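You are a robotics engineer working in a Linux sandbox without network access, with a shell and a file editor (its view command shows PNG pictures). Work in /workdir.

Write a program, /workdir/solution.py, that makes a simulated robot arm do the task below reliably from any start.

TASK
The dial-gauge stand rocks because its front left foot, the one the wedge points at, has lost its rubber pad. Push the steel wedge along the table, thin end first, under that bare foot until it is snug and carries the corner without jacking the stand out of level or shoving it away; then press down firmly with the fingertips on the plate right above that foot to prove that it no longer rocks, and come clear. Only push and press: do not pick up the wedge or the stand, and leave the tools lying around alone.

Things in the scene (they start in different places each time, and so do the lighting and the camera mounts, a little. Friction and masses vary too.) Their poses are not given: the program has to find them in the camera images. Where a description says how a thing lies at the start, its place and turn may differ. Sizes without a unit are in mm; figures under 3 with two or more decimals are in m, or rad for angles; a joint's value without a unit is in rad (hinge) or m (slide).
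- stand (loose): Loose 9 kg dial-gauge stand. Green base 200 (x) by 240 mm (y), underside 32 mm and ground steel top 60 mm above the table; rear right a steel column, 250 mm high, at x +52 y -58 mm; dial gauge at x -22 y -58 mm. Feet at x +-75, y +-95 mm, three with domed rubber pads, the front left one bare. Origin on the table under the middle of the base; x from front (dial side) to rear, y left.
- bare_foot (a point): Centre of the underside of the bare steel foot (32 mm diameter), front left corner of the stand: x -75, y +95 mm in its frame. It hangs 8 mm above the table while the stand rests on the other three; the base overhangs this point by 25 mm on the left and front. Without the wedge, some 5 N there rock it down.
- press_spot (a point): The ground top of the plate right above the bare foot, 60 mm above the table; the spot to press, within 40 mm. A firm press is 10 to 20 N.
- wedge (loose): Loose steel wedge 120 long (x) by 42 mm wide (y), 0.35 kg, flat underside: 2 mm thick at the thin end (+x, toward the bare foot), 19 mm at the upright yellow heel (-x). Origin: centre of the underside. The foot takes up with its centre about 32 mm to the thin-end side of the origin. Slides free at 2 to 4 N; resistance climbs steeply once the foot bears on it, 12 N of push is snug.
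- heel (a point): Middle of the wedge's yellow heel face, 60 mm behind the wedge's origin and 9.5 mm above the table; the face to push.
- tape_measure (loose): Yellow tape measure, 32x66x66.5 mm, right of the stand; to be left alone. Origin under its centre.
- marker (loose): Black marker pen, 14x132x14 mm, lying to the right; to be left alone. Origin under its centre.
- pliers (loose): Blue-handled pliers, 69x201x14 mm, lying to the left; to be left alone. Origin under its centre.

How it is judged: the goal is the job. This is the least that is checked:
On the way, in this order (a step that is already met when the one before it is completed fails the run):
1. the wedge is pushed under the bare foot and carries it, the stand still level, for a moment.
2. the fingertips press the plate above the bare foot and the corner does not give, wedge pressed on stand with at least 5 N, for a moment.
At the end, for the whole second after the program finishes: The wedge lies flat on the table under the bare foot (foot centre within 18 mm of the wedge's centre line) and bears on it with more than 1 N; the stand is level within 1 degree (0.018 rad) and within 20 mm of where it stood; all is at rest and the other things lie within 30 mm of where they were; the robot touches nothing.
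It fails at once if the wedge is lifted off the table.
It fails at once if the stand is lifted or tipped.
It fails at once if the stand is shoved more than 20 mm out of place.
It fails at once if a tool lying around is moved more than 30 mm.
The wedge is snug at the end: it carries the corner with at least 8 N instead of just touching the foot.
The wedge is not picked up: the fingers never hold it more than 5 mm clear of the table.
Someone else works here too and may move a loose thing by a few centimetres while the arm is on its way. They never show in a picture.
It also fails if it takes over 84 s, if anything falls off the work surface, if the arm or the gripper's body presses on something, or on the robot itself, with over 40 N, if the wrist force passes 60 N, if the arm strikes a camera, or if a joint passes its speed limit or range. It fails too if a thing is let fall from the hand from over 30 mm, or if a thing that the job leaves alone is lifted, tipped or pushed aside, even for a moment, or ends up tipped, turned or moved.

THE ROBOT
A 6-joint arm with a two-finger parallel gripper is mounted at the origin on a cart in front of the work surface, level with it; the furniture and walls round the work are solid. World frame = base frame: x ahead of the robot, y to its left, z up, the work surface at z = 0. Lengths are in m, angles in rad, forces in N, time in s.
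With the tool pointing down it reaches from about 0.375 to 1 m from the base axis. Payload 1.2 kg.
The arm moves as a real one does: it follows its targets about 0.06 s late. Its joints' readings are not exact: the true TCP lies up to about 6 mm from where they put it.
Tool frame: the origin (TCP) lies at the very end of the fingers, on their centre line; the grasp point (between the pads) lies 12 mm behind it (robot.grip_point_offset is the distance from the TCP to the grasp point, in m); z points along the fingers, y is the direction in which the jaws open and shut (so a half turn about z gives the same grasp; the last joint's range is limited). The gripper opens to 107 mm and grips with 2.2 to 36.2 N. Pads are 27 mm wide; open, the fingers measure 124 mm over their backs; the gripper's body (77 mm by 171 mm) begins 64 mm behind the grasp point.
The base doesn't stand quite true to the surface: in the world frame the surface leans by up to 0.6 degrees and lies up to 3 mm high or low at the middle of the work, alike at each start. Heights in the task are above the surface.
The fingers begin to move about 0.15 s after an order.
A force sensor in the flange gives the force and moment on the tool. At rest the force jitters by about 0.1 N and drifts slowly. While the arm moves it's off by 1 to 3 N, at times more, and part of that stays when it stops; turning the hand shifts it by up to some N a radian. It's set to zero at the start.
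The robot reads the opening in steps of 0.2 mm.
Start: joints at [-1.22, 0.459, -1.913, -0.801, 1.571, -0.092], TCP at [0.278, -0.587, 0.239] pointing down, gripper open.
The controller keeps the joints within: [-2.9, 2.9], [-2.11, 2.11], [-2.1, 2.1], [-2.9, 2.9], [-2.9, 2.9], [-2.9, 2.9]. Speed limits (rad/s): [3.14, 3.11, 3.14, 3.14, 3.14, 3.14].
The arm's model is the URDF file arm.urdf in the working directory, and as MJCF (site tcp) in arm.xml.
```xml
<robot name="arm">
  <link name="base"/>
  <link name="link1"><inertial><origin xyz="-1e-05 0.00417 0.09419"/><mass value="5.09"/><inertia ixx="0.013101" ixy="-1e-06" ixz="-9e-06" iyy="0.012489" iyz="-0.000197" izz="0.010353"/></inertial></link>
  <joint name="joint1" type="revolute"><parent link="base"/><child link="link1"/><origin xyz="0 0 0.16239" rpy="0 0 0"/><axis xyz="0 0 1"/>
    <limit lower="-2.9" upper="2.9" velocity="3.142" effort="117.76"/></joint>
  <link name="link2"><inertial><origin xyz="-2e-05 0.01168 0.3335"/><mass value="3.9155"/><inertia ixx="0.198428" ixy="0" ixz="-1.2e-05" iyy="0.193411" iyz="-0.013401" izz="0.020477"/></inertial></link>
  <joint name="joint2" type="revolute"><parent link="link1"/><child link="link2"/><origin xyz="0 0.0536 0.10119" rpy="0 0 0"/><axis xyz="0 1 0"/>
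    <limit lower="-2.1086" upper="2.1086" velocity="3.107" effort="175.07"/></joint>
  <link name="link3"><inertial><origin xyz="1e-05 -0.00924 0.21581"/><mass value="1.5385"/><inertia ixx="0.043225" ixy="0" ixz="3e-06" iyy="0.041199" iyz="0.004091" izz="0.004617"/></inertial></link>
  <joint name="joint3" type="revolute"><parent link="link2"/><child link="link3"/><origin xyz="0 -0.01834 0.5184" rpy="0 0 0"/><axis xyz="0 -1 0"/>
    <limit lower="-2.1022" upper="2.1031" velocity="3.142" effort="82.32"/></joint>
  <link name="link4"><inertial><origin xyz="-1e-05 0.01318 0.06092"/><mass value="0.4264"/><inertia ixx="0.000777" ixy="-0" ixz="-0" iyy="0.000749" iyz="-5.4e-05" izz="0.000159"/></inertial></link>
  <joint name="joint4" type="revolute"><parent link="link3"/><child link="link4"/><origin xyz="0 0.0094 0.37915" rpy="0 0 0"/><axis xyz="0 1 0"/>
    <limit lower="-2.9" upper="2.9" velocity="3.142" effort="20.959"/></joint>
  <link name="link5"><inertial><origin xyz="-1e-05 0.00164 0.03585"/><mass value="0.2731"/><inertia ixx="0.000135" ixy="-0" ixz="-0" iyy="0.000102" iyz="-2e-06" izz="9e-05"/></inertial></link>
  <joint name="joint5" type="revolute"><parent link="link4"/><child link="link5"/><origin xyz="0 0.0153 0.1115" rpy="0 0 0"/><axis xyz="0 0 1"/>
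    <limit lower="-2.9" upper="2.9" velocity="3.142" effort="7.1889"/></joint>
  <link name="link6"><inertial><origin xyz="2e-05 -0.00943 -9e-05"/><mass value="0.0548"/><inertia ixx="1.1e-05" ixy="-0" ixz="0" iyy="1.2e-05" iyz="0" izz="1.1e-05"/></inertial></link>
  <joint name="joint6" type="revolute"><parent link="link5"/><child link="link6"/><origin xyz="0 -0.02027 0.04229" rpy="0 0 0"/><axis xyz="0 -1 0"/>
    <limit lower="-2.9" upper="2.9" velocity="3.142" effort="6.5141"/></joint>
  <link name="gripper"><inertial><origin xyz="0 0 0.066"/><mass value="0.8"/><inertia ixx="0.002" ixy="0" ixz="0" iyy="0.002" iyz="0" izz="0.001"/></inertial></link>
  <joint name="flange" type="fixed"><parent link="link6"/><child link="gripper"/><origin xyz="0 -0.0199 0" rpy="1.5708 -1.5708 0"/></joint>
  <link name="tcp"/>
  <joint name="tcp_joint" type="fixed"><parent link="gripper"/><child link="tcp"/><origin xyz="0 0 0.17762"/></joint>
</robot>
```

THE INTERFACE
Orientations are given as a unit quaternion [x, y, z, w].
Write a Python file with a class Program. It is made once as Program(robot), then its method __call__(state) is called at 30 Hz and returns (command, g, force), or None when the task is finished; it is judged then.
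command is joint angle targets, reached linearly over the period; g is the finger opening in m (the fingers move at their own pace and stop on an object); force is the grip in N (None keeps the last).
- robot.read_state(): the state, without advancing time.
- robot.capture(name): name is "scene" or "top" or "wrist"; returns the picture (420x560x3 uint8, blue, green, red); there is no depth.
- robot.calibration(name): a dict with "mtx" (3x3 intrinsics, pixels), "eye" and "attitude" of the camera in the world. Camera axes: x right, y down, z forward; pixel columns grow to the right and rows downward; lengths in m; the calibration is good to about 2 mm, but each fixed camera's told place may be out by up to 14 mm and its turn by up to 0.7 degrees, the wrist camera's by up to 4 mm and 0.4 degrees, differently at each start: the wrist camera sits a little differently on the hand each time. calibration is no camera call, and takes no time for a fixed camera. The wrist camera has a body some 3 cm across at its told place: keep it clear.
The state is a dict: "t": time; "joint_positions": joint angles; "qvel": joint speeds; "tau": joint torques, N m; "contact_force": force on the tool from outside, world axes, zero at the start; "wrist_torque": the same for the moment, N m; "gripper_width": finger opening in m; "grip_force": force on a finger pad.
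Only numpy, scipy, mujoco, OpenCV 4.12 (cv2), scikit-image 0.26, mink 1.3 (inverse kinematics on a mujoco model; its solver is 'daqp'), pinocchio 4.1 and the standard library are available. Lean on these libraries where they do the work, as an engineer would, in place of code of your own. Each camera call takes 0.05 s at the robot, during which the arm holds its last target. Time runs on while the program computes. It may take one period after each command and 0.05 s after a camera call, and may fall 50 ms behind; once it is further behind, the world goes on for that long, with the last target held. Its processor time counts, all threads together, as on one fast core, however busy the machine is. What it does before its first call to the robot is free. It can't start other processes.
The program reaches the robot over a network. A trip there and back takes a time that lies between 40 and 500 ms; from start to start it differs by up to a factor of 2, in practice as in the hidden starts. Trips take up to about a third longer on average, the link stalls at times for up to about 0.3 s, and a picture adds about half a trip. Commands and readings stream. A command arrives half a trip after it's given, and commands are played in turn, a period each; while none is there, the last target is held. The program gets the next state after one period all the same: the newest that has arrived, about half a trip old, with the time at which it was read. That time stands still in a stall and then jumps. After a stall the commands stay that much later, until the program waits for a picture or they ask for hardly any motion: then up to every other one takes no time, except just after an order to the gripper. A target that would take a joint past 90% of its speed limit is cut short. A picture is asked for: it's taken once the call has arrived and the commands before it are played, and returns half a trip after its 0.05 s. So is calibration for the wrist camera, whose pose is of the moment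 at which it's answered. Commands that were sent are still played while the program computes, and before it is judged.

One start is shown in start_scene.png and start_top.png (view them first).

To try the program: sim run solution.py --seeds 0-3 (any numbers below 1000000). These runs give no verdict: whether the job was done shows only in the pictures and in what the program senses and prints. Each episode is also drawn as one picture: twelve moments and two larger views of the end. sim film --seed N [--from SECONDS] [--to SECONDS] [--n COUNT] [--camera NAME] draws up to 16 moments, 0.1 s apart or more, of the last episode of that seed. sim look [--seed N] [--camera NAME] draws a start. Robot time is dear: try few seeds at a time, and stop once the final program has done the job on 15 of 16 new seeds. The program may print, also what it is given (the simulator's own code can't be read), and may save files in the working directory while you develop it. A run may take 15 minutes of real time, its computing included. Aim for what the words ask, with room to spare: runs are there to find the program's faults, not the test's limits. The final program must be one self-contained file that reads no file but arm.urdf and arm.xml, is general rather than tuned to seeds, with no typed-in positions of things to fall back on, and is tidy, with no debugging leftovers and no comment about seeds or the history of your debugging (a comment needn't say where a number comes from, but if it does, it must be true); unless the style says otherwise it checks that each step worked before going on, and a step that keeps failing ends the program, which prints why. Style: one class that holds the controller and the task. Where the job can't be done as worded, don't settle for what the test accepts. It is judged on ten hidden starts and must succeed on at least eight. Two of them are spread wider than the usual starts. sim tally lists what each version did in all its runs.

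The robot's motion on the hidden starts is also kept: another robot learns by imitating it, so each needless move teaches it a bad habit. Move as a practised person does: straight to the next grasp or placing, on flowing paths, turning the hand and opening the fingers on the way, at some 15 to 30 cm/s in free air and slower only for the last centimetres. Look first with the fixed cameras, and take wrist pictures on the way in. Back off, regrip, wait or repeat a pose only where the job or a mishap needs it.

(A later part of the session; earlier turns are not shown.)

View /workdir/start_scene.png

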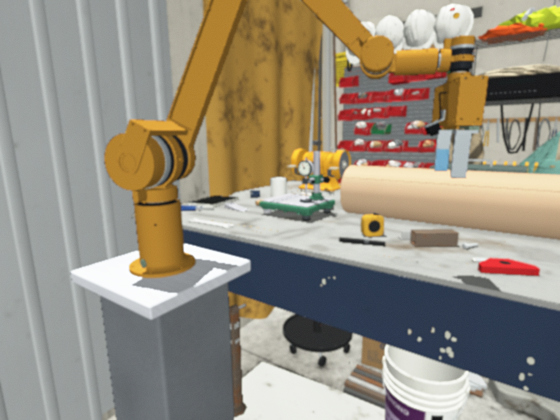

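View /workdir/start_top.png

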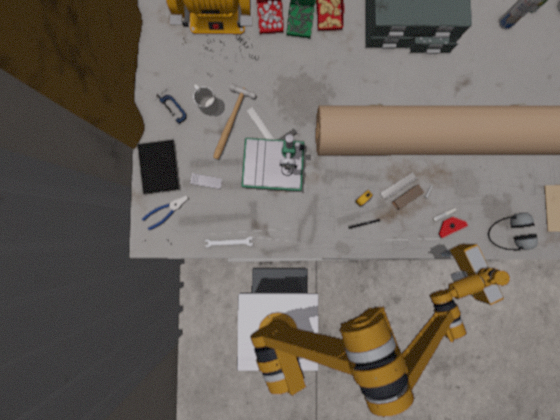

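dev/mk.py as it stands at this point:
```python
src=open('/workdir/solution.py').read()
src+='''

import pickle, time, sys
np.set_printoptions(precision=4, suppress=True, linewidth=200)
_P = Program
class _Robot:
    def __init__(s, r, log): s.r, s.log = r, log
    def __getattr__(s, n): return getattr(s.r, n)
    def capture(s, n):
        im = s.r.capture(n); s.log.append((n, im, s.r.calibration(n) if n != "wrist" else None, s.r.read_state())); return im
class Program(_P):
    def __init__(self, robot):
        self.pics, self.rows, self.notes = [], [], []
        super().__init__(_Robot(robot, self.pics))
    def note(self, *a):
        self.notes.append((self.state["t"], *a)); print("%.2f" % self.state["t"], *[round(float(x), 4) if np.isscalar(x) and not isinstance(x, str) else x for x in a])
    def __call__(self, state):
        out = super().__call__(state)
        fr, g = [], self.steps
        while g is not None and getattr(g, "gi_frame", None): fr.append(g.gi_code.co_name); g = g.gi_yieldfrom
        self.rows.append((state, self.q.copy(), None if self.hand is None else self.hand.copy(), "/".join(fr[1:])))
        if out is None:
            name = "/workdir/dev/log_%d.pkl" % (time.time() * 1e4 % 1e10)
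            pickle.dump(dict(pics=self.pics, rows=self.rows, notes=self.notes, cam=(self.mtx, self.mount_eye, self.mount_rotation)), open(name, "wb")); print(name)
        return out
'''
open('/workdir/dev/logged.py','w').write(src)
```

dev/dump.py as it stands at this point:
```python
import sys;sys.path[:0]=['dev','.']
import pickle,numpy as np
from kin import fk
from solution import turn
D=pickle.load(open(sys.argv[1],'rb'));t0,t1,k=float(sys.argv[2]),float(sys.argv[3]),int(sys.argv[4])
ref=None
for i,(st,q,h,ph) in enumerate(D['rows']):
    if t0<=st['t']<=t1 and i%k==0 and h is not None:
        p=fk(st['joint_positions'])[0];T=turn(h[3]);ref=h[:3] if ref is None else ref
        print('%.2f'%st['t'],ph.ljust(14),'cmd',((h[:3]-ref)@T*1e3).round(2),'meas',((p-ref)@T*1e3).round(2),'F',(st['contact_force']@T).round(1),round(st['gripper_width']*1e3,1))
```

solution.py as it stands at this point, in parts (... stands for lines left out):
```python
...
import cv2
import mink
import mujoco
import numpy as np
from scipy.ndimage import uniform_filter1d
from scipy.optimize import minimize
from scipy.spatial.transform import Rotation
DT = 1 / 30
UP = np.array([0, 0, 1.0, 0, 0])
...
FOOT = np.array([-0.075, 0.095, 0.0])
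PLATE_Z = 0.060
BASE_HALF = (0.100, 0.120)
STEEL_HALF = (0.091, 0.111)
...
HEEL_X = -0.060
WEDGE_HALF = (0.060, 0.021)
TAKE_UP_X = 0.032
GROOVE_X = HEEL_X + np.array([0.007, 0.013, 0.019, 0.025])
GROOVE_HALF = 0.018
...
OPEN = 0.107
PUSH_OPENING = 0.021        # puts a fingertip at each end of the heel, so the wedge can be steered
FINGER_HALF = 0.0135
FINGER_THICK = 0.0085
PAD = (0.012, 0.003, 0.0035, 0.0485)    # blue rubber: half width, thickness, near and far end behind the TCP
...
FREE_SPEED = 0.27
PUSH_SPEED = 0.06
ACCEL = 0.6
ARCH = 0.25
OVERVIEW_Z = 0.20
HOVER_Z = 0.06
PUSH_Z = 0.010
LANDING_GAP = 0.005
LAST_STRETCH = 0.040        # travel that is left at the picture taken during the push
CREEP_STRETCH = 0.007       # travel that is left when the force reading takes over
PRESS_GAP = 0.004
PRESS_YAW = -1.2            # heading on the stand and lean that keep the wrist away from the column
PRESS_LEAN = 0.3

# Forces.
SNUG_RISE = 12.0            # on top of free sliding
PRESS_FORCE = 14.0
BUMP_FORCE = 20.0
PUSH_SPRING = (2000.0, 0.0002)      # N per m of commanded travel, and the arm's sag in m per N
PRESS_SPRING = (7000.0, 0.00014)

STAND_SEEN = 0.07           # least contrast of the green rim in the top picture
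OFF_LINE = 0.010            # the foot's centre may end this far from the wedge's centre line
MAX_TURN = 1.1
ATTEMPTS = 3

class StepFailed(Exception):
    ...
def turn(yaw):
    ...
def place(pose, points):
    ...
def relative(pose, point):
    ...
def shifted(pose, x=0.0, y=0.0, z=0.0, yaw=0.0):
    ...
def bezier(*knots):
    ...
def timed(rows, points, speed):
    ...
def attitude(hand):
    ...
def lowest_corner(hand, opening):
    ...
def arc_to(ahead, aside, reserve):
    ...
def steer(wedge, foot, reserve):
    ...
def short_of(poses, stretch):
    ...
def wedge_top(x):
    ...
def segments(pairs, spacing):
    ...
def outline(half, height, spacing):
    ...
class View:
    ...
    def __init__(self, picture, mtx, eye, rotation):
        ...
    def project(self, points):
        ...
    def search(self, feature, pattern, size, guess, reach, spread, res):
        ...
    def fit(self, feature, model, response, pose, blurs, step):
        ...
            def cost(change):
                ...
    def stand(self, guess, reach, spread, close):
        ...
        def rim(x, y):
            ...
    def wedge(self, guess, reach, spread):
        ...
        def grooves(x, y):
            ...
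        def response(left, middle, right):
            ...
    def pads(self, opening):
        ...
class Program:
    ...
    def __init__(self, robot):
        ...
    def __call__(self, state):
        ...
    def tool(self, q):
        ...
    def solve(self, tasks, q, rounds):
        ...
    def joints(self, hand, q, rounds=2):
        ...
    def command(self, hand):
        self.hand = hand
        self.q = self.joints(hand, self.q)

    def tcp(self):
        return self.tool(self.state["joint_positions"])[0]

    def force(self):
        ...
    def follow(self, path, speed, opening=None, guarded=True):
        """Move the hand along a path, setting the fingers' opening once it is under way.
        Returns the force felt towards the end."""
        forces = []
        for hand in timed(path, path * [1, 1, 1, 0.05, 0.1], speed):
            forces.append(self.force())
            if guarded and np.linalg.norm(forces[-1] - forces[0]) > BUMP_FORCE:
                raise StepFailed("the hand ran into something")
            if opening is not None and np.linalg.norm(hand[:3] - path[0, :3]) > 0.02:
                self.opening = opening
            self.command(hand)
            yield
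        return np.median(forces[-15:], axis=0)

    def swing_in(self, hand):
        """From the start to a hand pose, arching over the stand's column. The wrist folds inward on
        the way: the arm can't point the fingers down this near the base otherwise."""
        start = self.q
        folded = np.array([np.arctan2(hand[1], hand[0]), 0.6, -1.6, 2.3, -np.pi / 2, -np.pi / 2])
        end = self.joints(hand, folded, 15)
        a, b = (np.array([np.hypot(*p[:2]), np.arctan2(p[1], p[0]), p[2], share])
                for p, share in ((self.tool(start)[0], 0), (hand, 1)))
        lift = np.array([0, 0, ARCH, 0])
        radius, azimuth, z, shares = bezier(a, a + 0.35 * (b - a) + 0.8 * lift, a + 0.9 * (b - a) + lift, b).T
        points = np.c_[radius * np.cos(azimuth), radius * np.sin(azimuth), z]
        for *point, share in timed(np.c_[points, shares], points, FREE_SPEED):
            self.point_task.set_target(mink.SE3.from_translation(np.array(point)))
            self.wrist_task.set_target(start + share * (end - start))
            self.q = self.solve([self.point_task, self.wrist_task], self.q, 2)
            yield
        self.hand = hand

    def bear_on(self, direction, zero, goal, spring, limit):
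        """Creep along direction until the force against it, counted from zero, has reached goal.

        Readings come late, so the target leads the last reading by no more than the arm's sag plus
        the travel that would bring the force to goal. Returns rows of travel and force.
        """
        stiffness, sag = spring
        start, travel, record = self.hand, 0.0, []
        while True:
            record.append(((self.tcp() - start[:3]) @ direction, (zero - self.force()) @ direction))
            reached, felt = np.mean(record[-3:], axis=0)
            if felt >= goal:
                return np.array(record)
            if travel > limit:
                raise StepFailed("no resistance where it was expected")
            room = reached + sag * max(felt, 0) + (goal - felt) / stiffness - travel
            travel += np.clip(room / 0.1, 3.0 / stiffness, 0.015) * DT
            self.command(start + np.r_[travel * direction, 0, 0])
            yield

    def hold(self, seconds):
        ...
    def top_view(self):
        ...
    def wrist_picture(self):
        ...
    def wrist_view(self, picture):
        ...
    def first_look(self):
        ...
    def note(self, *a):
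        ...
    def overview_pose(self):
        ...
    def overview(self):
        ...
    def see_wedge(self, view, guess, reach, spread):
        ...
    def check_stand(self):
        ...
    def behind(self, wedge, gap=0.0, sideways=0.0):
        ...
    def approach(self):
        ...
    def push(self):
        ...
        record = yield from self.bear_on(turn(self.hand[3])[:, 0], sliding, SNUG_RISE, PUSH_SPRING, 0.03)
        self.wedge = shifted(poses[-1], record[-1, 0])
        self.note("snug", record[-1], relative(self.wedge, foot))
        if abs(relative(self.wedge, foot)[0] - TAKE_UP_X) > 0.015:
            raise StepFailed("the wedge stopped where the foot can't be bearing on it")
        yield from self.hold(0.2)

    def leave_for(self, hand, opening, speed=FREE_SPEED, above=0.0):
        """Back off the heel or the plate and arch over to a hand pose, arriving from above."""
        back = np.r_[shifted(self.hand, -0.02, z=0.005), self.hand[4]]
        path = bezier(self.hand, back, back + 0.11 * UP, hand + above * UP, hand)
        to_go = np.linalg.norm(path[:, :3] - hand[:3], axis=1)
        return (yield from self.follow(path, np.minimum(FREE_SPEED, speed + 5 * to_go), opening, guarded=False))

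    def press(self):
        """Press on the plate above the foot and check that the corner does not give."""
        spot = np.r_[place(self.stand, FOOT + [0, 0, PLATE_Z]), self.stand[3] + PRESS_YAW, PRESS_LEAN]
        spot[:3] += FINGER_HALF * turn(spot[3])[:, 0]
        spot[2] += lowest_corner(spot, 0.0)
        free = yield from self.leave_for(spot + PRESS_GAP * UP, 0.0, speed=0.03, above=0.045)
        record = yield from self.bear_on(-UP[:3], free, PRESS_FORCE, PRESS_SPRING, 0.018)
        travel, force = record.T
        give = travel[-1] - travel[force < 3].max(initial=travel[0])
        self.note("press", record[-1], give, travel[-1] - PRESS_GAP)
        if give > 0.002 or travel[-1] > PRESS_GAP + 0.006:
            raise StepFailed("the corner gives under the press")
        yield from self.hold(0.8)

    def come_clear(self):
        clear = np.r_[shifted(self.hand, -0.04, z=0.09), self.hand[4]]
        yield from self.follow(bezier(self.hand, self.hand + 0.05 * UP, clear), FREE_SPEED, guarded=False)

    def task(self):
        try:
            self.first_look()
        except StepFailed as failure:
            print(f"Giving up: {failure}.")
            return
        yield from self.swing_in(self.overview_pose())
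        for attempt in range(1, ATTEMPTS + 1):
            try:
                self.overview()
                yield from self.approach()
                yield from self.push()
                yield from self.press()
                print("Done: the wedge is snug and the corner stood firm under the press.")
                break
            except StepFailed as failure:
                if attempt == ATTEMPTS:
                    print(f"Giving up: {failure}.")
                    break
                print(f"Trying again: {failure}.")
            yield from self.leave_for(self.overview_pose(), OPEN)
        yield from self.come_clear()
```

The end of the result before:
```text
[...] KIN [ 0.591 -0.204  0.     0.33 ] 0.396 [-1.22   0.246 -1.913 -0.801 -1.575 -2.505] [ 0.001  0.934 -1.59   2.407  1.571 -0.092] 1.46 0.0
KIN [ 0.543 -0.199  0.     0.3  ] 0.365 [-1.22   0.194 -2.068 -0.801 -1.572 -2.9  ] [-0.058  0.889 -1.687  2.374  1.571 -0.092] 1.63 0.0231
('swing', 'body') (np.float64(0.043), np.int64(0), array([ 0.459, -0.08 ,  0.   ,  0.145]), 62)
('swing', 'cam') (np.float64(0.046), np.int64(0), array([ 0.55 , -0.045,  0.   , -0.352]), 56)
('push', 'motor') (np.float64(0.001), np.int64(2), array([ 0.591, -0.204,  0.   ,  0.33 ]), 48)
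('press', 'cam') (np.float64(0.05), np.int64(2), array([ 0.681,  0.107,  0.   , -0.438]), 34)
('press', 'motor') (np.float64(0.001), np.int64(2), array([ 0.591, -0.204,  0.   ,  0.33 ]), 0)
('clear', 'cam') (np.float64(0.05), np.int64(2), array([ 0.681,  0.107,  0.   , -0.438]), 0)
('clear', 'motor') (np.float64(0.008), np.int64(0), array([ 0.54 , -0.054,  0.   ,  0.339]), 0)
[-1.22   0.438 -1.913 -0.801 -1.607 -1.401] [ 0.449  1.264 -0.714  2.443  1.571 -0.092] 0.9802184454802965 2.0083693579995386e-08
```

```bash
cd /workdir; python - <<'E'
s=open('solution.py').read()
s=s.replace("PRESS_YAW = -1.2","PRESS_YAW = -1.3").replace("[1, 1, 1, 0.05, 0.1]","[1, 1, 1, 0.12, 0.12]")
s=s.replace("""        self.hand = hand
        self.q = self.joints(hand, self.q)
""","""        q = self.joints(hand, self.q)
        if np.linalg.norm(self.tool(q)[0] - hand[:3]) > 0.003 or np.abs(q - self.q).max() > 2.8 * DT:
            raise StepFailed("the arm can't reach there")
        self.hand, self.q = hand, q
""")
a=s.index("    def task(self)")
s=s[:a]+'''    def job(self):
        """Seat the wedge and prove it; a failed step starts it afresh from the overview."""
        for attempt in range(1, ATTEMPTS + 1):
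            try:
                self.overview()
                yield from self.approach()
                yield from self.push()
                yield from self.press()
                return
            except StepFailed as failure:
                if attempt == ATTEMPTS:
                    yield from self.come_clear()
                    raise
                print(f"Trying again: {failure}.")
            yield from self.leave_for(self.overview_pose(), OPEN)

    def task(self):
        try:
            self.first_look()
            yield from self.swing_in(self.overview_pose())
            yield from self.job()
            yield from self.come_clear()
            print("Done: the wedge is snug and the corner stood firm under the press.")
        except StepFailed as failure:
            print(f"Giving up: {failure}.")
'''
open('solution.py','w').write(s)
E
python dev/mk.py; sim run dev/logged.py --seeds 159,14,23,98
```

```text
seed 159: ran (21.6 s, 0.08 s of it while the program computed)
  peaks (forces smoothed over 0.04 s; joint_speed as a share of its limit): {'wrist_N': 14.51, 'joint_speed': 0.41}
  printed:
    0.00 top [ 0.5566 -0.1453  0.     -0.1734] 0.2712
    4.40 pads [ 0.003  -0.0017  0.0036] 0.8667
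    4.40 stand [ 0.5769 -0.1469 -0.0018 -0.1687] 0.8712
    4.40 wedge [ 0.5745  0.1038 -0.0078 -1.5709] 0.7401 [ 0.0337  0.0163 -0.006   0.1687]
    6.13 wedge [ 0.5716  0.1035 -0.0084 -1.5732] 0.6469 [-0.0029 -0.0003 -0.0036 -0.0023]
    6.13 top2 [-0.      0.      0.      0.0008] 0.2726
    6.13 plan [ 0.1442 -0.0523  0.006 ] -0.6265
    9.70 wedge [ 0.5601  0.0203 -0.0048 -2.1679] 0.5765 [-0.0011  0.0015  0.0029  0.004 ]
    9.70 mid [-0.0729  0.002   0.0085] [0.0735 0.0002 0.0045]
    14.26 snug [ 0.0085 12.2042] [ 0.0307 -0.      0.0045]
    18.32 press [ 0.0029 14.0387] 0.0005 -0.0011
    Done: the wedge is snug and the corner stood firm under the press.
    /workdir/dev/log_2189547172.pkl
seed 14: ran (22.85 s, 0.13 s of it while the program computed)
  peaks (forces smoothed over 0.04 s; joint_speed as a share of its limit): {'wrist_N': 14.01, 'joint_speed': 0.37}
  printed:
    0.00 top [ 0.5888  0.0577  0.     -0.2401] 0.2243
    5.06 pads [-0.001   0.002   0.0002] 0.771
    5.06 stand [ 0.5969  0.042  -0.0008 -0.2467] 0.787
    5.06 wedge [ 0.6035  0.2803 -0.0039 -1.6484] 0.6099 [ 0.0244  0.0017 -0.0031  0.1691]
    6.76 wedge [ 0.602   0.2794 -0.0018 -1.6472] 0.543 [-0.0015 -0.0008  0.0006  0.0012]
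    6.76 top2 [-0.     -0.0001  0.     -0.0003] 0.2278
    6.76 plan [ 0.1307 -0.0448  0.001 ] -0.6422
    10.16 wedge [ 0.5937  0.2081 -0.0043 -2.2388] 0.5834 [-0.0003  0.0001 -0.0025  0.0083]
    10.16 mid [-0.0736  0.0009  0.0111] [ 0.0723 -0.0019  0.002 ]
    14.22 snug [ 0.0089 12.1585] [0.0302 0.     0.002 ]
    19.49 press [ 0.0048 14.1097] 0.0007 0.0008
    Done: the wedge is snug and the corner stood firm under the press.
    /workdir/dev/log_2189593744.pkl
seed 23: ran (20.81 s, 0.07 s of it while the program computed)
  peaks (forces smoothed over 0.04 s; joint_speed as a share of its limit): {'wrist_N': 15.4, 'joint_speed': 0.33}
  printed:
    0.00 top [ 0.4648 -0.0081  0.     -0.2846] 0.2795
    4.79 pads [-0.0002  0.0015 -0.0027] 0.8536
    4.79 stand [ 0.4679 -0.0004 -0.004  -0.2719] 0.881
    4.79 wedge [ 0.4768  0.2786 -0.0048 -1.9556] 0.6041 [ 0.0208  0.0422 -0.0008 -0.1129]
    6.52 wedge [ 0.4766  0.2762 -0.0036 -1.9473] 0.6877 [-0.0002 -0.0024  0.0008  0.0083]
    6.52 top2 [-0.     -0.0002  0.      0.0023] 0.2709
    6.52 plan [0.1738 0.0091 0.    ] 0.0543
    9.69 wedge [ 0.4457  0.18   -0.0046 -1.8856] 0.6011 [ 0.0016  0.0001 -0.0006  0.0074]
    9.69 mid [-0.0729 -0.0009  0.0103] [ 0.073  -0.002   0.0003]
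    14.18 snug [ 0.0117 12.5146] [ 0.0283 -0.      0.0003]
    17.57 press [ 0.0013 14.1384] 0.0005 -0.0027
    Done: the wedge is snug and the corner stood firm under the press.
    /workdir/dev/log_2189598072.pkl
seed 98: ran (21.51 s, 0.1 s of it while the program computed)
  peaks (forces smoothed over 0.04 s; joint_speed as a share of its limit): {'wrist_N': 14.83, 'joint_speed': 0.37}
  printed:
    0.00 top [ 0.5679 -0.1099  0.     -0.1595] 0.2088
    4.53 pads [ 0.0012 -0.0007 -0.0016] 0.8688
    4.53 stand [ 0.5752 -0.1102 -0.0019 -0.1611] 0.8182
    4.53 wedge [ 0.5153  0.1457 -0.0052 -1.9124] 0.706 [-0.022   0.0218 -0.0034 -0.1805]
    6.21 wedge [ 0.5156  0.1455 -0.0028 -1.9135] 0.7013 [ 0.0004 -0.0002  0.0007 -0.0012]
    6.21 top2 [ 0.0001  0.0001  0.     -0.0011] 0.2098
    6.21 plan [0.1409 0.0511 0.001 ] 0.6524
    9.62 wedge [ 0.4976  0.0666 -0.0043 -1.33  ] 0.7078 [ 0.001   0.0009 -0.0015  0.0083]
    9.62 mid [-0.0729 -0.0006  0.0108] [0.0735 0.0014 0.0017]
    14.00 snug [ 0.0089 12.1679] [ 0.0311 -0.      0.0017]
    18.07 press [ 0.0029 14.1527] 0.0006 -0.0011
    Done: the wedge is snug and the corner stood firm under the press.
    /workdir/dev/log_2189561177.pkl
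seed 14 drawn, picture: /workdir/pics/film_11_14.png
seed 23 drawn, picture: /workdir/pics/film_11_23.png
seed 98 drawn, picture: /workdir/pics/film_11_98.png
seed 159 drawn, picture: /workdir/pics/film_11_159.png
4 run
```

View /workdir/pics/film_11_159.png

```bash
cd /workdir; python dev/dump.py dev/log_2189593744.pkl 10 23 6; python dev/dump.py dev/log_2189598072.pkl 7 8.8 2; sim film --seed 23 --from 6.8 --to 9 --n 8 --camera wrist
```

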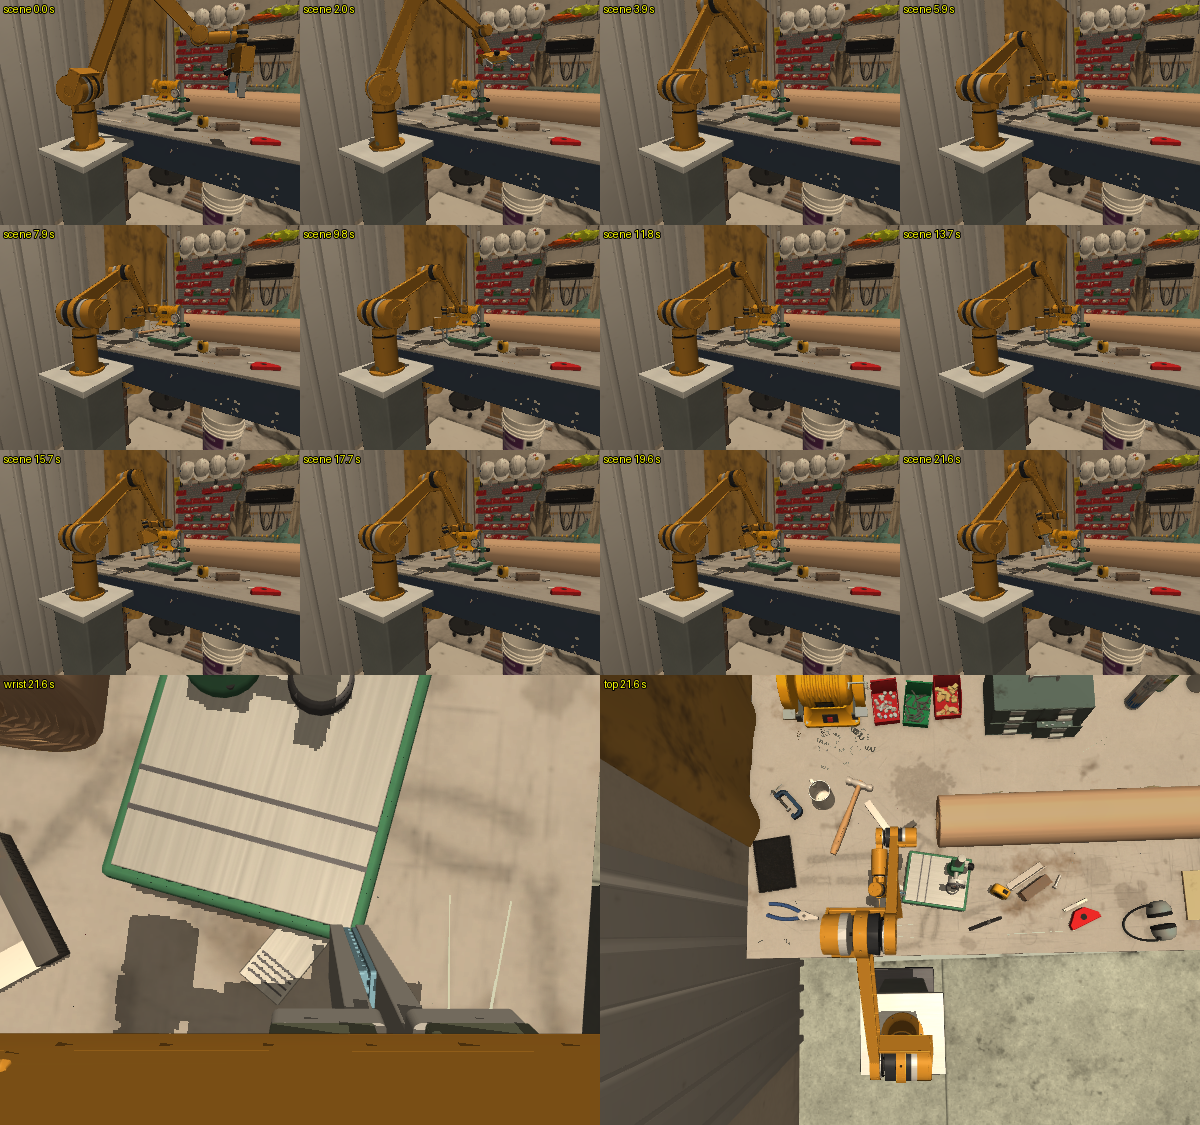

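```text
10.22 job/push/follow cmd [0. 0. 0.] meas [-0.08  0.34  0.08] F [-1.6 -1.1 -0.4] 21.0
10.43 job/push/follow cmd [ 4.64  0.53 -0.38] meas [0.   0.26 0.02] F [-1.7 -0.6  0.1] 21.0
10.62 job/push/follow cmd [10.53  1.22 -0.71] meas [ 4.09 -0.04 -0.22] F [-1.6 -0.5  0.9] 21.0
10.82 job/push/follow cmd [16.43  1.77 -0.91] meas [10.3   1.11 -0.58] F [-1.9 -0.9  0.7] 21.0
11.00 job/push/follow cmd [22.43  1.77 -1.  ] meas [15.58  1.75 -0.85] F [-2.1 -0.6  0.9] 21.0
11.22 job/push/follow cmd [28.43  1.77 -1.03] meas [22.34  1.77 -1.03] F [-1.5 -0.8  0.2] 21.0
11.40 job/push/follow cmd [32.8   1.77 -1.03] meas [27.62  1.76 -1.13] F [-1.8 -0.6  0.2] 21.0
11.62 job/push/bear_on cmd [35.01  1.77 -1.03] meas [31.91  1.88 -1.12] F [-1.8 -0.1  0.3] 21.0
11.82 job/push/bear_on cmd [38.01  1.77 -1.03] meas [34.02  1.71 -1.13] F [-3.1 -0.1 -0.8] 21.0
12.03 job/push/bear_on cmd [40.36  1.77 -1.03] meas [36.7   1.69 -1.15] F [-6.4 -0.8 -1.8] 21.0
12.22 job/push/bear_on cmd [41.86  1.77 -1.03] meas [38.46  1.68 -1.17] F [-8.6 -0.7 -2.5] 21.0
12.42 job/push/bear_on cmd [42.75  1.77 -1.03] meas [39.56  1.63 -1.17] F [-9.7 -0.6 -2.5] 21.0
12.62 job/push/bear_on cmd [43.23  1.77 -1.03] meas [40.18  1.59 -1.17] F [-11.   -0.3  -2.7] 21.0
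12.82 job/push/bear_on cmd [43.54  1.77 -1.03] meas [40.57  1.57 -1.18] F [-11.8  -0.7  -2.8] 21.0
12.99 job/push/bear_on cmd [43.84  1.77 -1.03] meas [40.73  1.55 -1.17] F [-11.8  -0.9  -2.5] 21.0
13.22 job/push/bear_on cmd [44.14  1.77 -1.03] meas [40.99  1.54 -1.18] F [-12.3  -0.9  -2.9] 21.0
13.43 job/push/bear_on cmd [44.44  1.77 -1.03] meas [41.17  1.52 -1.18] F [-12.3  -1.   -3. ] 21.0
13.62 job/push/bear_on cmd [44.74  1.77 -1.03] meas [41.31  1.52 -1.18] F [-12.5  -1.1  -3.2] 21.0
13.82 job/push/bear_on cmd [45.04  1.77 -1.03] meas [41.58  1.51 -1.18] F [-13.1  -0.7  -3.3] 21.0
13.99 job/push/bear_on cmd [45.34  1.77 -1.03] meas [41.65  1.5  -1.18] F [-13.6  -0.8  -3.1] 21.0
14.22 job/push/hold  cmd [45.59  1.77 -1.03] meas [41.94  1.49 -1.18] F [-13.8  -0.6  -3.3] 21.0
14.43 job/press/leave_for/follow cmd [45.59  1.77 -1.03] meas [42.11  1.49 -1.18] F [-14.1  -0.5  -3.5] 21.0
14.62 job/press/leave_for/follow cmd [41.46  1.73  2.96] meas [42.11  1.42 -1.18] F [-14.2  -0.8  -3.7] 21.0
14.81 job/press/leave_for/follow cmd [39.04  0.74 29.32] meas [42.08  0.06  0.38] F [-2.9 -0.9 -3.4] 21.0
15.02 job/press/leave_for/follow cmd [60.65 -7.47 67.19] meas [39.83 -5.12 26.63] F [-0.  -0.7 -0.4] 21.0
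15.22 job/press/leave_for/follow cmd [ 94.81 -34.54  86.09] meas [ 57.94 -21.07  69.38] F [-2.1 -1.   0.6] 0.9
15.39 job/press/leave_for/follow cmd [117.03 -72.16  82.24] meas [ 80.52 -49.05  88.52] F [-0.2 -0.1 -0.8] 0.4
15.62 job/press/leave_for/follow cmd [123.06 -91.83  68.68] meas [109.39 -81.17  86.39] F [-0.5 -0.1  0.2] 0.4
15.80 job/press/leave_for/follow cmd [123.78 -95.08  60.05] meas [120.73 -92.52  73.24] F [-1.1 -0.3  0. ] 0.4
16.02 job/press/bear_on cmd [123.79 -95.12  59.31] meas [123.9  -95.63  60.58] F [-0.6 -0.3  0.1] 0.4
16.07 job/press/bear_on cmd [123.79 -95.12  57.97] meas [123.91 -95.56  59.79] F [-0.4 -0.3 -0.1] 0.4
16.43 job/press/bear_on cmd [123.79 -95.12  57.56] meas [123.8  -95.05  59.47] F [-0.1  0.1  0. ] 0.4
16.62 job/press/bear_on cmd [123.79 -95.12  56.68] meas [123.79 -95.06  57.91] F [-0.2 -0.2  0.4] 0.4
16.82 job/press/bear_on cmd [123.79 -95.12  55.44] meas [123.81 -95.09  56.76] F [-0.1 -0.2  0.5] 0.4
17.02 job/press/bear_on cmd [123.79 -95.12  54.09] meas [123.81 -95.12  55.5 ] F [-0.1  0.   0.5] 0.4
17.22 job/press/bear_on cmd [123.79 -95.12  53.16] meas [123.83 -95.09  54.89] F [-0.6 -0.5  6.6] 0.4
17.38 job/press/bear_on cmd [123.79 -95.12  52.81] meas [123.85 -95.09  54.71] F [-1.3 -0.9  9.5] 0.4
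17.62 job/press/bear_on cmd [123.79 -95.12  52.7 ] meas [123.85 -95.08  54.64] F [-1.3 -1.1 11.2] 0.4
17.82 job/press/bear_on cmd [123.79 -95.12  52.61] meas [123.85 -95.08  54.62] F [-1.5 -1.4 10.9] 0.4
18.02 job/press/bear_on cmd [123.79 -95.12  52.52] meas [123.85 -95.07  54.61] F [-1.4 -1.2 11.7] 0.4
18.22 job/press/bear_on cmd [123.79 -95.12  52.44] meas [123.85 -95.08  54.59] F [-1.6 -1.5 11.9] 0.4
18.43 job/press/bear_on cmd [123.79 -95.12  52.35] meas [123.85 -95.08  54.58] F [-1.5 -1.3 12.2] 0.4
18.62 job/press/bear_on cmd [123.79 -95.12  52.27] meas [123.85 -95.08  54.57] F [-1.7 -1.  12.6] 0.4
18.82 job/press/bear_on cmd [123.79 -95.12  52.18] meas [123.86 -95.07  54.56] F [-1.7 -1.1 12.8] 0.4
19.01 job/press/bear_on cmd [123.79 -95.12  52.1 ] meas [123.86 -95.08  54.54] F [-1.8 -1.3 13.3] 0.4
19.23 job/press/bear_on cmd [123.79 -95.12  52.01] meas [123.86 -95.08  54.53] F [-1.8 -1.2 13.4] 0.4
19.43 job/press/bear_on cmd [123.79 -95.12  51.92] meas [123.86 -95.07  54.52] F [-1.8 -1.4 13.9] 0.4
19.62 job/press/hold cmd [123.79 -95.12  51.91] meas [123.87 -95.08  54.5 ] F [-2.  -1.3 14.3] 0.4
19.82 job/press/hold cmd [123.79 -95.12  51.91] meas [123.87 -95.08  54.5 ] F [-1.9 -1.2 14.2] 0.4
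20.02 job/press/hold cmd [123.79 -95.12  51.91] meas [123.86 -95.08  54.5 ] F [-2.  -1.4 14.2] 0.4
20.23 job/press/hold cmd [123.79 -95.12  51.91] meas [123.86 -95.07  54.5 ] F [-1.8 -1.5 14.2] 0.4
20.31 come_clear/follow cmd [123.75 -95.12  53.94] meas [123.86 -95.08  54.5 ] F [-1.7 -1.3 14.3] 0.4
20.61 come_clear/follow cmd [121.54 -95.12  73.74] meas [123.87 -95.08  54.5 ] F [-2.  -1.3 14.3] 0.4
20.82 come_clear/follow cmd [107.1  -95.12 111.56] meas [123.76 -94.99  56.12] F [-0.3 -0.  -0.8] 0.4
21.02 come_clear/follow cmd [ 89.18 -95.12 136.19] meas [120.25 -95.05  80.85] F [ 0.1 -0.  -1. ] 0.4
21.23 come_clear/follow cmd [ 83.83 -95.12 141.86] meas [101.3  -94.26 123.06] F [-0.6 -0.5  0.5] 0.4
7.06 job/push/follow cmd [0. 0. 0.] meas [11.96  0.65 16.31] F [4.3 1.1 0. ] 21.0
7.06 job/push/follow cmd [-3.31  0.03 -8.6 ] meas [11.96  0.63 16.31] F [4.3 1.  0. ] 21.0
7.06 job/push/follow cmd [ -5.25   0.05 -16.53] meas [11.96  0.62 16.31] F [4.3 1.  0. ] 21.0
7.06 job/push/follow cmd [ -6.15   0.06 -23.19] meas [11.96  0.61 16.31] F [4.3 1.  0. ] 21.0
7.33 job/push/follow cmd [ -6.1    0.07 -28.63] meas [ 4.33 -0.35  5.8 ] F [4.2 1.7 0.6] 21.0
7.38 job/push/follow cmd [ -4.43   0.05 -32.13] meas [ 4.16 -0.27  6.08] F [4.6 1.  0.7] 21.0
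7.46 job/push/follow cmd [ -1.25  -0.13 -33.56] meas [-0.26  0.81  2.73] F [3.7 0.9 1.2] 21.0
7.53 job/push/follow cmd [  2.64  -0.48 -33.66] meas [-4.54  0.88 -7.82] F [3.5 1.1 0.2] 21.0
7.60 job/push/follow cmd [  6.54  -0.92 -33.66] meas [ -5.7   -0.   -18.36] F [ 3.4  1.4 -0.4] 21.0
7.67 job/push/follow cmd [ 10.43  -1.39 -33.66] meas [ -5.8   -0.59 -26.52] F [3.4 0.8 0.5] 21.0
7.73 job/push/follow cmd [ 14.32  -1.89 -33.66] meas [ -5.32  -0.83 -31.84] F [3.3 0.6 0.3] 21.0
7.80 job/push/follow cmd [ 18.21  -2.4  -33.66] meas [ -3.88  -0.97 -34.57] F [ 3.5  1.  -0.5] 21.0
7.87 job/push/follow cmd [ 22.1   -2.95 -33.66] meas [ -0.92  -1.18 -35.37] F [ 3.  -0.2  0.8] 21.0
7.92 job/push/follow cmd [ 25.98  -3.52 -33.66] meas [  2.09  -1.31 -35.11] F [ 3.2  0.2 -0.8] 21.0
8.00 job/push/follow cmd [ 29.89  -3.93 -33.66] meas [  7.08  -1.56 -33.92] F [ 2.7  0.7 -0.4] 21.0
8.07 job/push/follow cmd [ 33.85  -4.11 -33.66] meas [ 10.92  -1.8  -33.3 ] F [ 3.   0.8 -1.1] 21.0
8.12 job/push/follow cmd [ 37.85  -4.11 -33.66] meas [ 13.84  -2.08 -33.15] F [ 2.7  0.8 -0.6] 21.0
8.20 job/push/follow cmd [ 41.85  -4.11 -33.66] meas [ 18.79  -2.71 -33.21] F [1.8 0.5 0.1] 21.0
8.27 job/push/follow cmd [ 45.85  -4.11 -33.66] meas [ 22.72  -3.21 -33.28] F [2.7 1.2 0.6] 21.0
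8.31 job/push/follow cmd [ 49.85  -4.11 -33.66] meas [ 25.17  -3.51 -33.31] F [2.  0.2 0.6] 21.0
8.39 job/push/follow cmd [ 53.85  -4.11 -33.66] meas [ 30.06  -3.97 -33.37] F [2.6 0.8 0.3] 21.0
8.43 job/push/follow cmd [ 57.85  -4.11 -33.66] meas [ 32.54  -4.08 -33.4 ] F [2.1 1.  0.7] 21.0
8.53 job/push/follow cmd [ 61.85  -4.11 -33.66] meas [ 38.57  -4.11 -33.47] F [1.8 1.2 1.1] 21.0
8.58 job/push/follow cmd [ 65.85  -4.11 -33.66] meas [ 41.59  -4.09 -33.52] F [1.9 0.4 0.8] 21.0
8.67 job/push/follow cmd [ 69.85  -4.11 -33.66] meas [ 46.62  -4.08 -33.57] F [1.5 0.4 1.3] 21.0
8.72 job/push/follow cmd [ 73.85  -4.11 -33.66] meas [ 50.14  -4.08 -33.6 ] F [2.1 1.  0.6] 21.0
8.79 job/push/follow cmd [ 77.85  -4.11 -33.66] meas [ 54.15  -4.09 -33.61] F [2.4 0.3 0.5] 21.0
picture: /workdir/pics/part_0_23.png
```

View /workdir/pics/part_0_23.png

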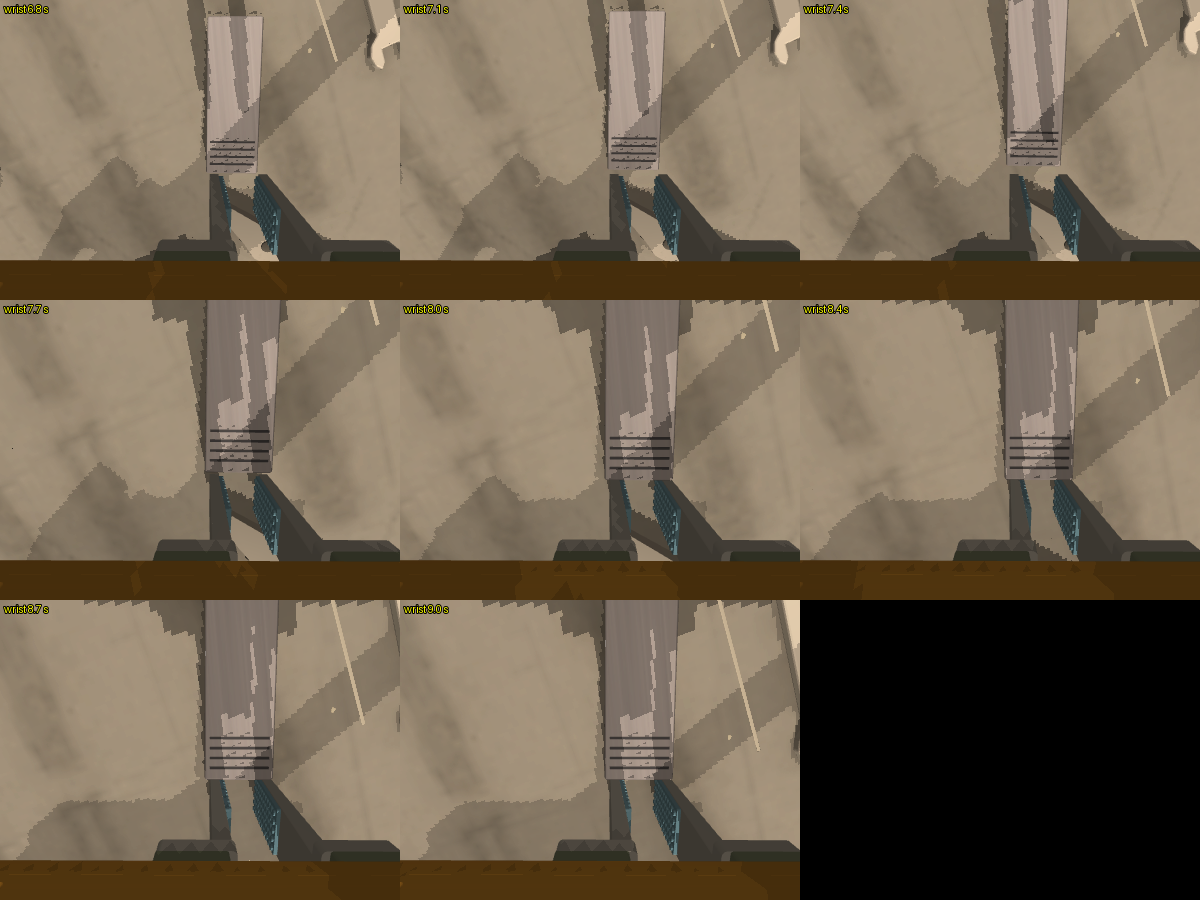

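```bash
cd /workdir; python - <<'E'
s=open('solution.py').read()
a=s.index("    def leave_for");b=s.index("    def press")
s=s[:a]+'''    def leave_for(self, hand, opening, arrival=FREE_SPEED, above=0.0):
        """Take the load off, straight back from the heel or straight up from the plate, and arch over
        to a hand pose. Returns the force felt on arrival."""
        low = self.hand[2] < self.stand[2] + PLATE_Z / 2
        away = np.r_[-turn(self.hand[3])[:, 0], 0, 0] if low else UP
        free, bend = self.hand + 0.007 * away, self.hand + 0.02 * away
        path = np.vstack([np.linspace(self.hand, free, 10, endpoint=False),
                          bezier(free, bend, bend + 0.11 * low * UP, hand + above * UP, hand)])
        gone, to_go = (np.linalg.norm(path[:, :3] - end[:3], axis=1) for end in (self.hand, hand))
        speed = np.minimum(0.03 + 5 * gone, arrival + 5 * to_go).clip(max=FREE_SPEED)
        return (yield from self.follow(path, speed, opening, guarded=False))

'''+s[b:]
s=s.replace("0.0, speed=0.03, above=0.045)","0.0, arrival=0.03, above=0.045)")
a=s.index("    def come_clear");b=s.index("    def job")
s=s[:a]+'''    def come_clear(self):
        yield from self.leave_for(np.r_[shifted(self.hand, -0.04, z=0.09), self.hand[4]], self.opening)

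'''+s[b:]
s=s.replace("PUSH_SPRING = (2000.0, 0.0002) ","PUSH_SPRING = (1800.0, 0.00023) ").replace("(7000.0, 0.00014)","(6500.0, 0.00016)").replace("3.0 / stiffness","3.5 / stiffness")
s=s.replace("yield from self.hold(0.8)","yield from self.hold(0.6)")
open('solution.py','w').write(s)
E
python dev/mk.py; cp dev/logged.py dev/load.py; cat >> dev/load.py <<'E'
_L=Program
class Program(_L):
    def bear_on(self,d,zero,goal,spring,limit):
        if not hasattr(self,'h0'): self.h0=self.hand.copy()
        r=yield from super().bear_on(d,zero,goal,spring,limit)
        if abs(d[2])<.5:
            r2=r[::max(len(r)//14,1)];print('zero',zero@d,[(round(a*1e3,1),round(b,1)) for a,b in r2.tolist()],r[-1])
        return r
    def job(self):
        yield from super().job()
        yield from self.hold(1.5)
        yield from self.leave_for(self.h0+np.r_[-.012*turn(self.h0[3])[:,0],0,0]+.09*UP,PUSH_OPENING)
        yield from self.follow(bezier(self.hand,self.hand-.09*UP,self.hand-.09*UP,self.h0),.06)
        yield from self.hold(.6)
        d=turn(self.h0[3])[:,0];z=self.force();rec=[]
        for i in range(330):
            self.command(self.h0+np.r_[d*i*.004*DT,0,0]);yield
            f=(z-self.force());rec.append((round((self.tcp()-self.h0[:3])@d*1e3,1).item(),round(f@d,1).item(),round(f[2],1).item()))
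            if f@d>42:break
        print('again zero',z@d,rec[::6])
E
sim run dev/load.py --seeds 3,5
```

```text
seed 3: ran (35.11 s, 0.06 s of it while the program computed)
  peaks (forces smoothed over 0.04 s; joint_speed as a share of its limit): {'wrist_N': 17.65, 'joint_speed': 0.38}
  printed:
    0.00 top [ 0.5388 -0.1079  0.      0.0047] 0.2543
    4.39 pads [ 0.001   0.0011 -0.0008] 0.8615
    4.39 stand [ 0.5436 -0.0981 -0.0026  0.0066] 0.8877
    4.39 wedge [ 0.442   0.1489 -0.0041 -1.7011] 0.6582 [-0.0251  0.0225 -0.0015 -0.1369]
    6.04 wedge [ 0.4424  0.1482 -0.0024 -1.7004] 0.6554 [ 0.0004 -0.0007  0.0009  0.0007]
    6.04 top2 [-0.      0.      0.      0.0002] 0.2535
    6.04 plan [0.1472 0.045  0.    ] 0.4822
    9.18 wedge [ 0.4435  0.0656 -0.0041 -1.2541] 0.6452 [-0.0001  0.0006 -0.0016  0.006 ]
    9.18 mid [-0.073   0.0003  0.0108] [0.0734 0.0017 0.0008]
    zero -1.0329953370783154 [(-2.2, 0.2), (0.2, -0.2), (1.1, 0.5), (2.7, 2.0), (4.5, 4.1), (6.1, 5.7), (6.8, 6.6), (7.8, 8.1), (8.6, 9.1), (9.0, 9.8), (9.3, 10.2), (9.6, 10.6), (9.8, 11.0), (10.0, 11.2), (10.1, 11.1), (10.3, 12.0), (10.5, 11.9)] [ 0.0105 12.1269]
    12.72 snug [ 0.0105 12.1269] [0.0293 0.     0.0008]
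    15.61 press [ 0.0021 14.7467] 0.0008 -0.0019
    again zero 0.38809115880346257 [(0.1, 0.2, -0.1), (0.0, 0.0, -0.3), (0.5, 0.1, -0.2), (1.4, -0.1, 0.1), (2.5, 0.6, -0.2), (3.3, 0.3, -0.1), (4.1, 0.4, -0.1), (4.8, 0.4, -0.4), (5.6, 0.4, 0.1), (6.5, 0.1, -0.1), (7.2, 0.4, 0.1), (8.1, 0.5, 0.1), (8.9, 0.6, -0.1), (9.6, 0.6, 0.2), (10.5, 0.9, -0.1), (10.7, 4.1, -0.1), (10.7, 7.2, -0.3), (10.7, 10.1, -0.2), (10.8, 12.8, -0.2), (10.9, 13.9, -0.3), (11.5, 14.9, -0.1), (12.0, 15.7, -0.6), (12.6, 16.1, -0.0), (13.0, 17.0, -0.1), (13.6, 17.9, 0.1), (14.2, 18.2, -0.1), (15.0, 18.1, 0.1), (15.7, 17.8, -0.1), (16.6, 17.7, -0.1), (17.4, 17.7, -0.2), (18.2, 17.9, 0.4), (19.0, 17.5, 0.4), (19.8, 17.1, -0.2), (20.6, 17.7, -0.2), (21.3, 17.5, -0.3), (22.0, 17.6, -0.0), (22.9, 17.9, -0.1), (23.7, 17.9, -0.1), (24.5, 18.1, -0.2), (25.3, 18.1, -0.4), (26.1, 18.3, -0.6), (26.9, 18.3, -0.7), (27.7, 18.0, -1.1), (28.5, 17.9, -1.1), (29.2, 17.6, -0.6), (30.1, 17.7, -0.4), (30.9, 17.8, -0.7), (31.7, 18.1, -1.1), (32.5, 17.9, -0.7), (33.3, 18.1, -0.3), (34.1, 17.9, -0.7), (34.9, 17.7, -0.8), (35.6, 17.8, -0.6), (36.5, 18.0, -0.5), (37.2, 18.0, -0.2)]
    Done: the wedge is snug and the corner stood firm under the press.
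    /workdir/dev/log_2191039676.pkl
seed 5: ran (36.21 s, 0.06 s of it while the program computed)
  peaks (forces smoothed over 0.04 s; joint_speed as a share of its limit): {'wrist_N': 24.58, 'joint_speed': 0.37}
  printed:
    0.00 top [ 0.5105 -0.1017  0.     -0.1832] 0.2638
    4.81 pads [0.0037 0.0021 0.0022] 0.8678
    4.81 stand [ 0.5168 -0.1044 -0.0029 -0.1719] 0.884
    4.81 wedge [ 0.4575  0.1544 -0.0052 -1.9193] 0.6344 [-0.0239  0.0243 -0.0023 -0.1766]
    6.47 wedge [ 0.4578  0.1535 -0.004  -1.9209] 0.6851 [ 0.0003 -0.0009  0.0001 -0.0016]
    6.47 top2 [-0.     -0.0001  0.      0.0044] 0.2638
    6.47 plan [0.1418 0.0533 0.0011] 0.6845
    10.07 wedge [ 0.4392  0.0722 -0.0044 -1.3291] 0.5894 [ 0.001   0.001  -0.0004 -0.0019]
    10.07 mid [-0.0727 -0.0014  0.0102] [0.0729 0.0025 0.0012]
    zero -1.038012335006657 [(-3.4, 0.5), (-0.4, -0.2), (0.2, 1.0), (2.0, 2.5), (3.8, 4.8), (5.3, 6.8), (6.3, 7.8), (7.1, 9.1), (7.7, 9.8), (8.0, 10.0), (8.2, 10.4), (8.5, 10.9), (8.7, 11.0), (8.9, 11.4), (9.0, 11.3), (9.2, 11.6), (9.4, 12.1)] [ 0.0095 12.052 ]
    13.61 snug [ 0.0095 12.052 ] [0.0304 0.     0.0012]
    16.58 press [ 0.002  14.7021] 0.0005 -0.002
    again zero 0.2565581688455628 [(0.1, 0.2, -0.3), (0.0, 0.2, -0.4), (0.2, 0.2, -0.1), (1.3, 0.2, 0.1), (2.2, 0.5, -0.2), (3.1, 0.4, -0.0), (3.9, -0.2, 0.0), (4.6, -0.1, 0.1), (5.5, -0.4, 0.1), (6.3, -0.0, 0.2), (7.1, 0.2, 0.2), (7.9, 0.1, 0.3), (8.6, 0.2, 0.6), (9.5, -0.4, 0.4), (9.7, 3.5, 0.9), (9.7, 7.2, 1.4), (9.7, 9.5, 0.7), (9.7, 12.2, 0.7), (9.8, 14.4, 0.7), (10.3, 14.9, 0.7), (10.9, 16.0, 0.5), (11.4, 16.8, 0.3), (11.9, 18.2, 0.1), (12.5, 18.9, 0.3), (13.0, 19.6, 0.3), (13.2, 20.1, 0.3), (13.8, 20.8, -0.0), (14.1, 22.2, 0.4), (14.6, 22.7, 0.2), (15.1, 23.1, 0.6), (15.7, 24.6, 0.3), (16.4, 24.7, 0.2), (17.0, 24.4, 0.2), (18.0, 24.3, 0.2), (18.7, 24.5, 0.0), (19.6, 24.2, 0.3), (20.4, 24.2, 0.1), (21.2, 24.0, -0.2), (21.9, 24.2, -0.1), (22.7, 24.5, 0.2), (23.5, 24.5, -0.1), (24.4, 24.4, 0.0), (25.2, 24.4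, 0.5), (25.9, 24.5, 0.5), (26.6, 24.3, -0.1), (27.5, 24.0, 0.1), (28.3, 24.0, 0.2), (29.0, 24.3, 0.1), (29.9, 23.9, -0.1), (30.7, 24.1, 0.3), (31.5, 23.9, -0.2), (32.3, 23.9, 0.1), (33.1, 24.0, 0.5), (33.9, 24.0, 0.2), (34.7, 24.0, 0.5)]
    Done: the wedge is snug and the corner stood firm under the press.
    /workdir/dev/log_2191043679.pkl
seed 3 drawn, picture: /workdir/pics/film_13_3.png
seed 5 drawn, picture: /workdir/pics/film_13_5.png
2 run
```

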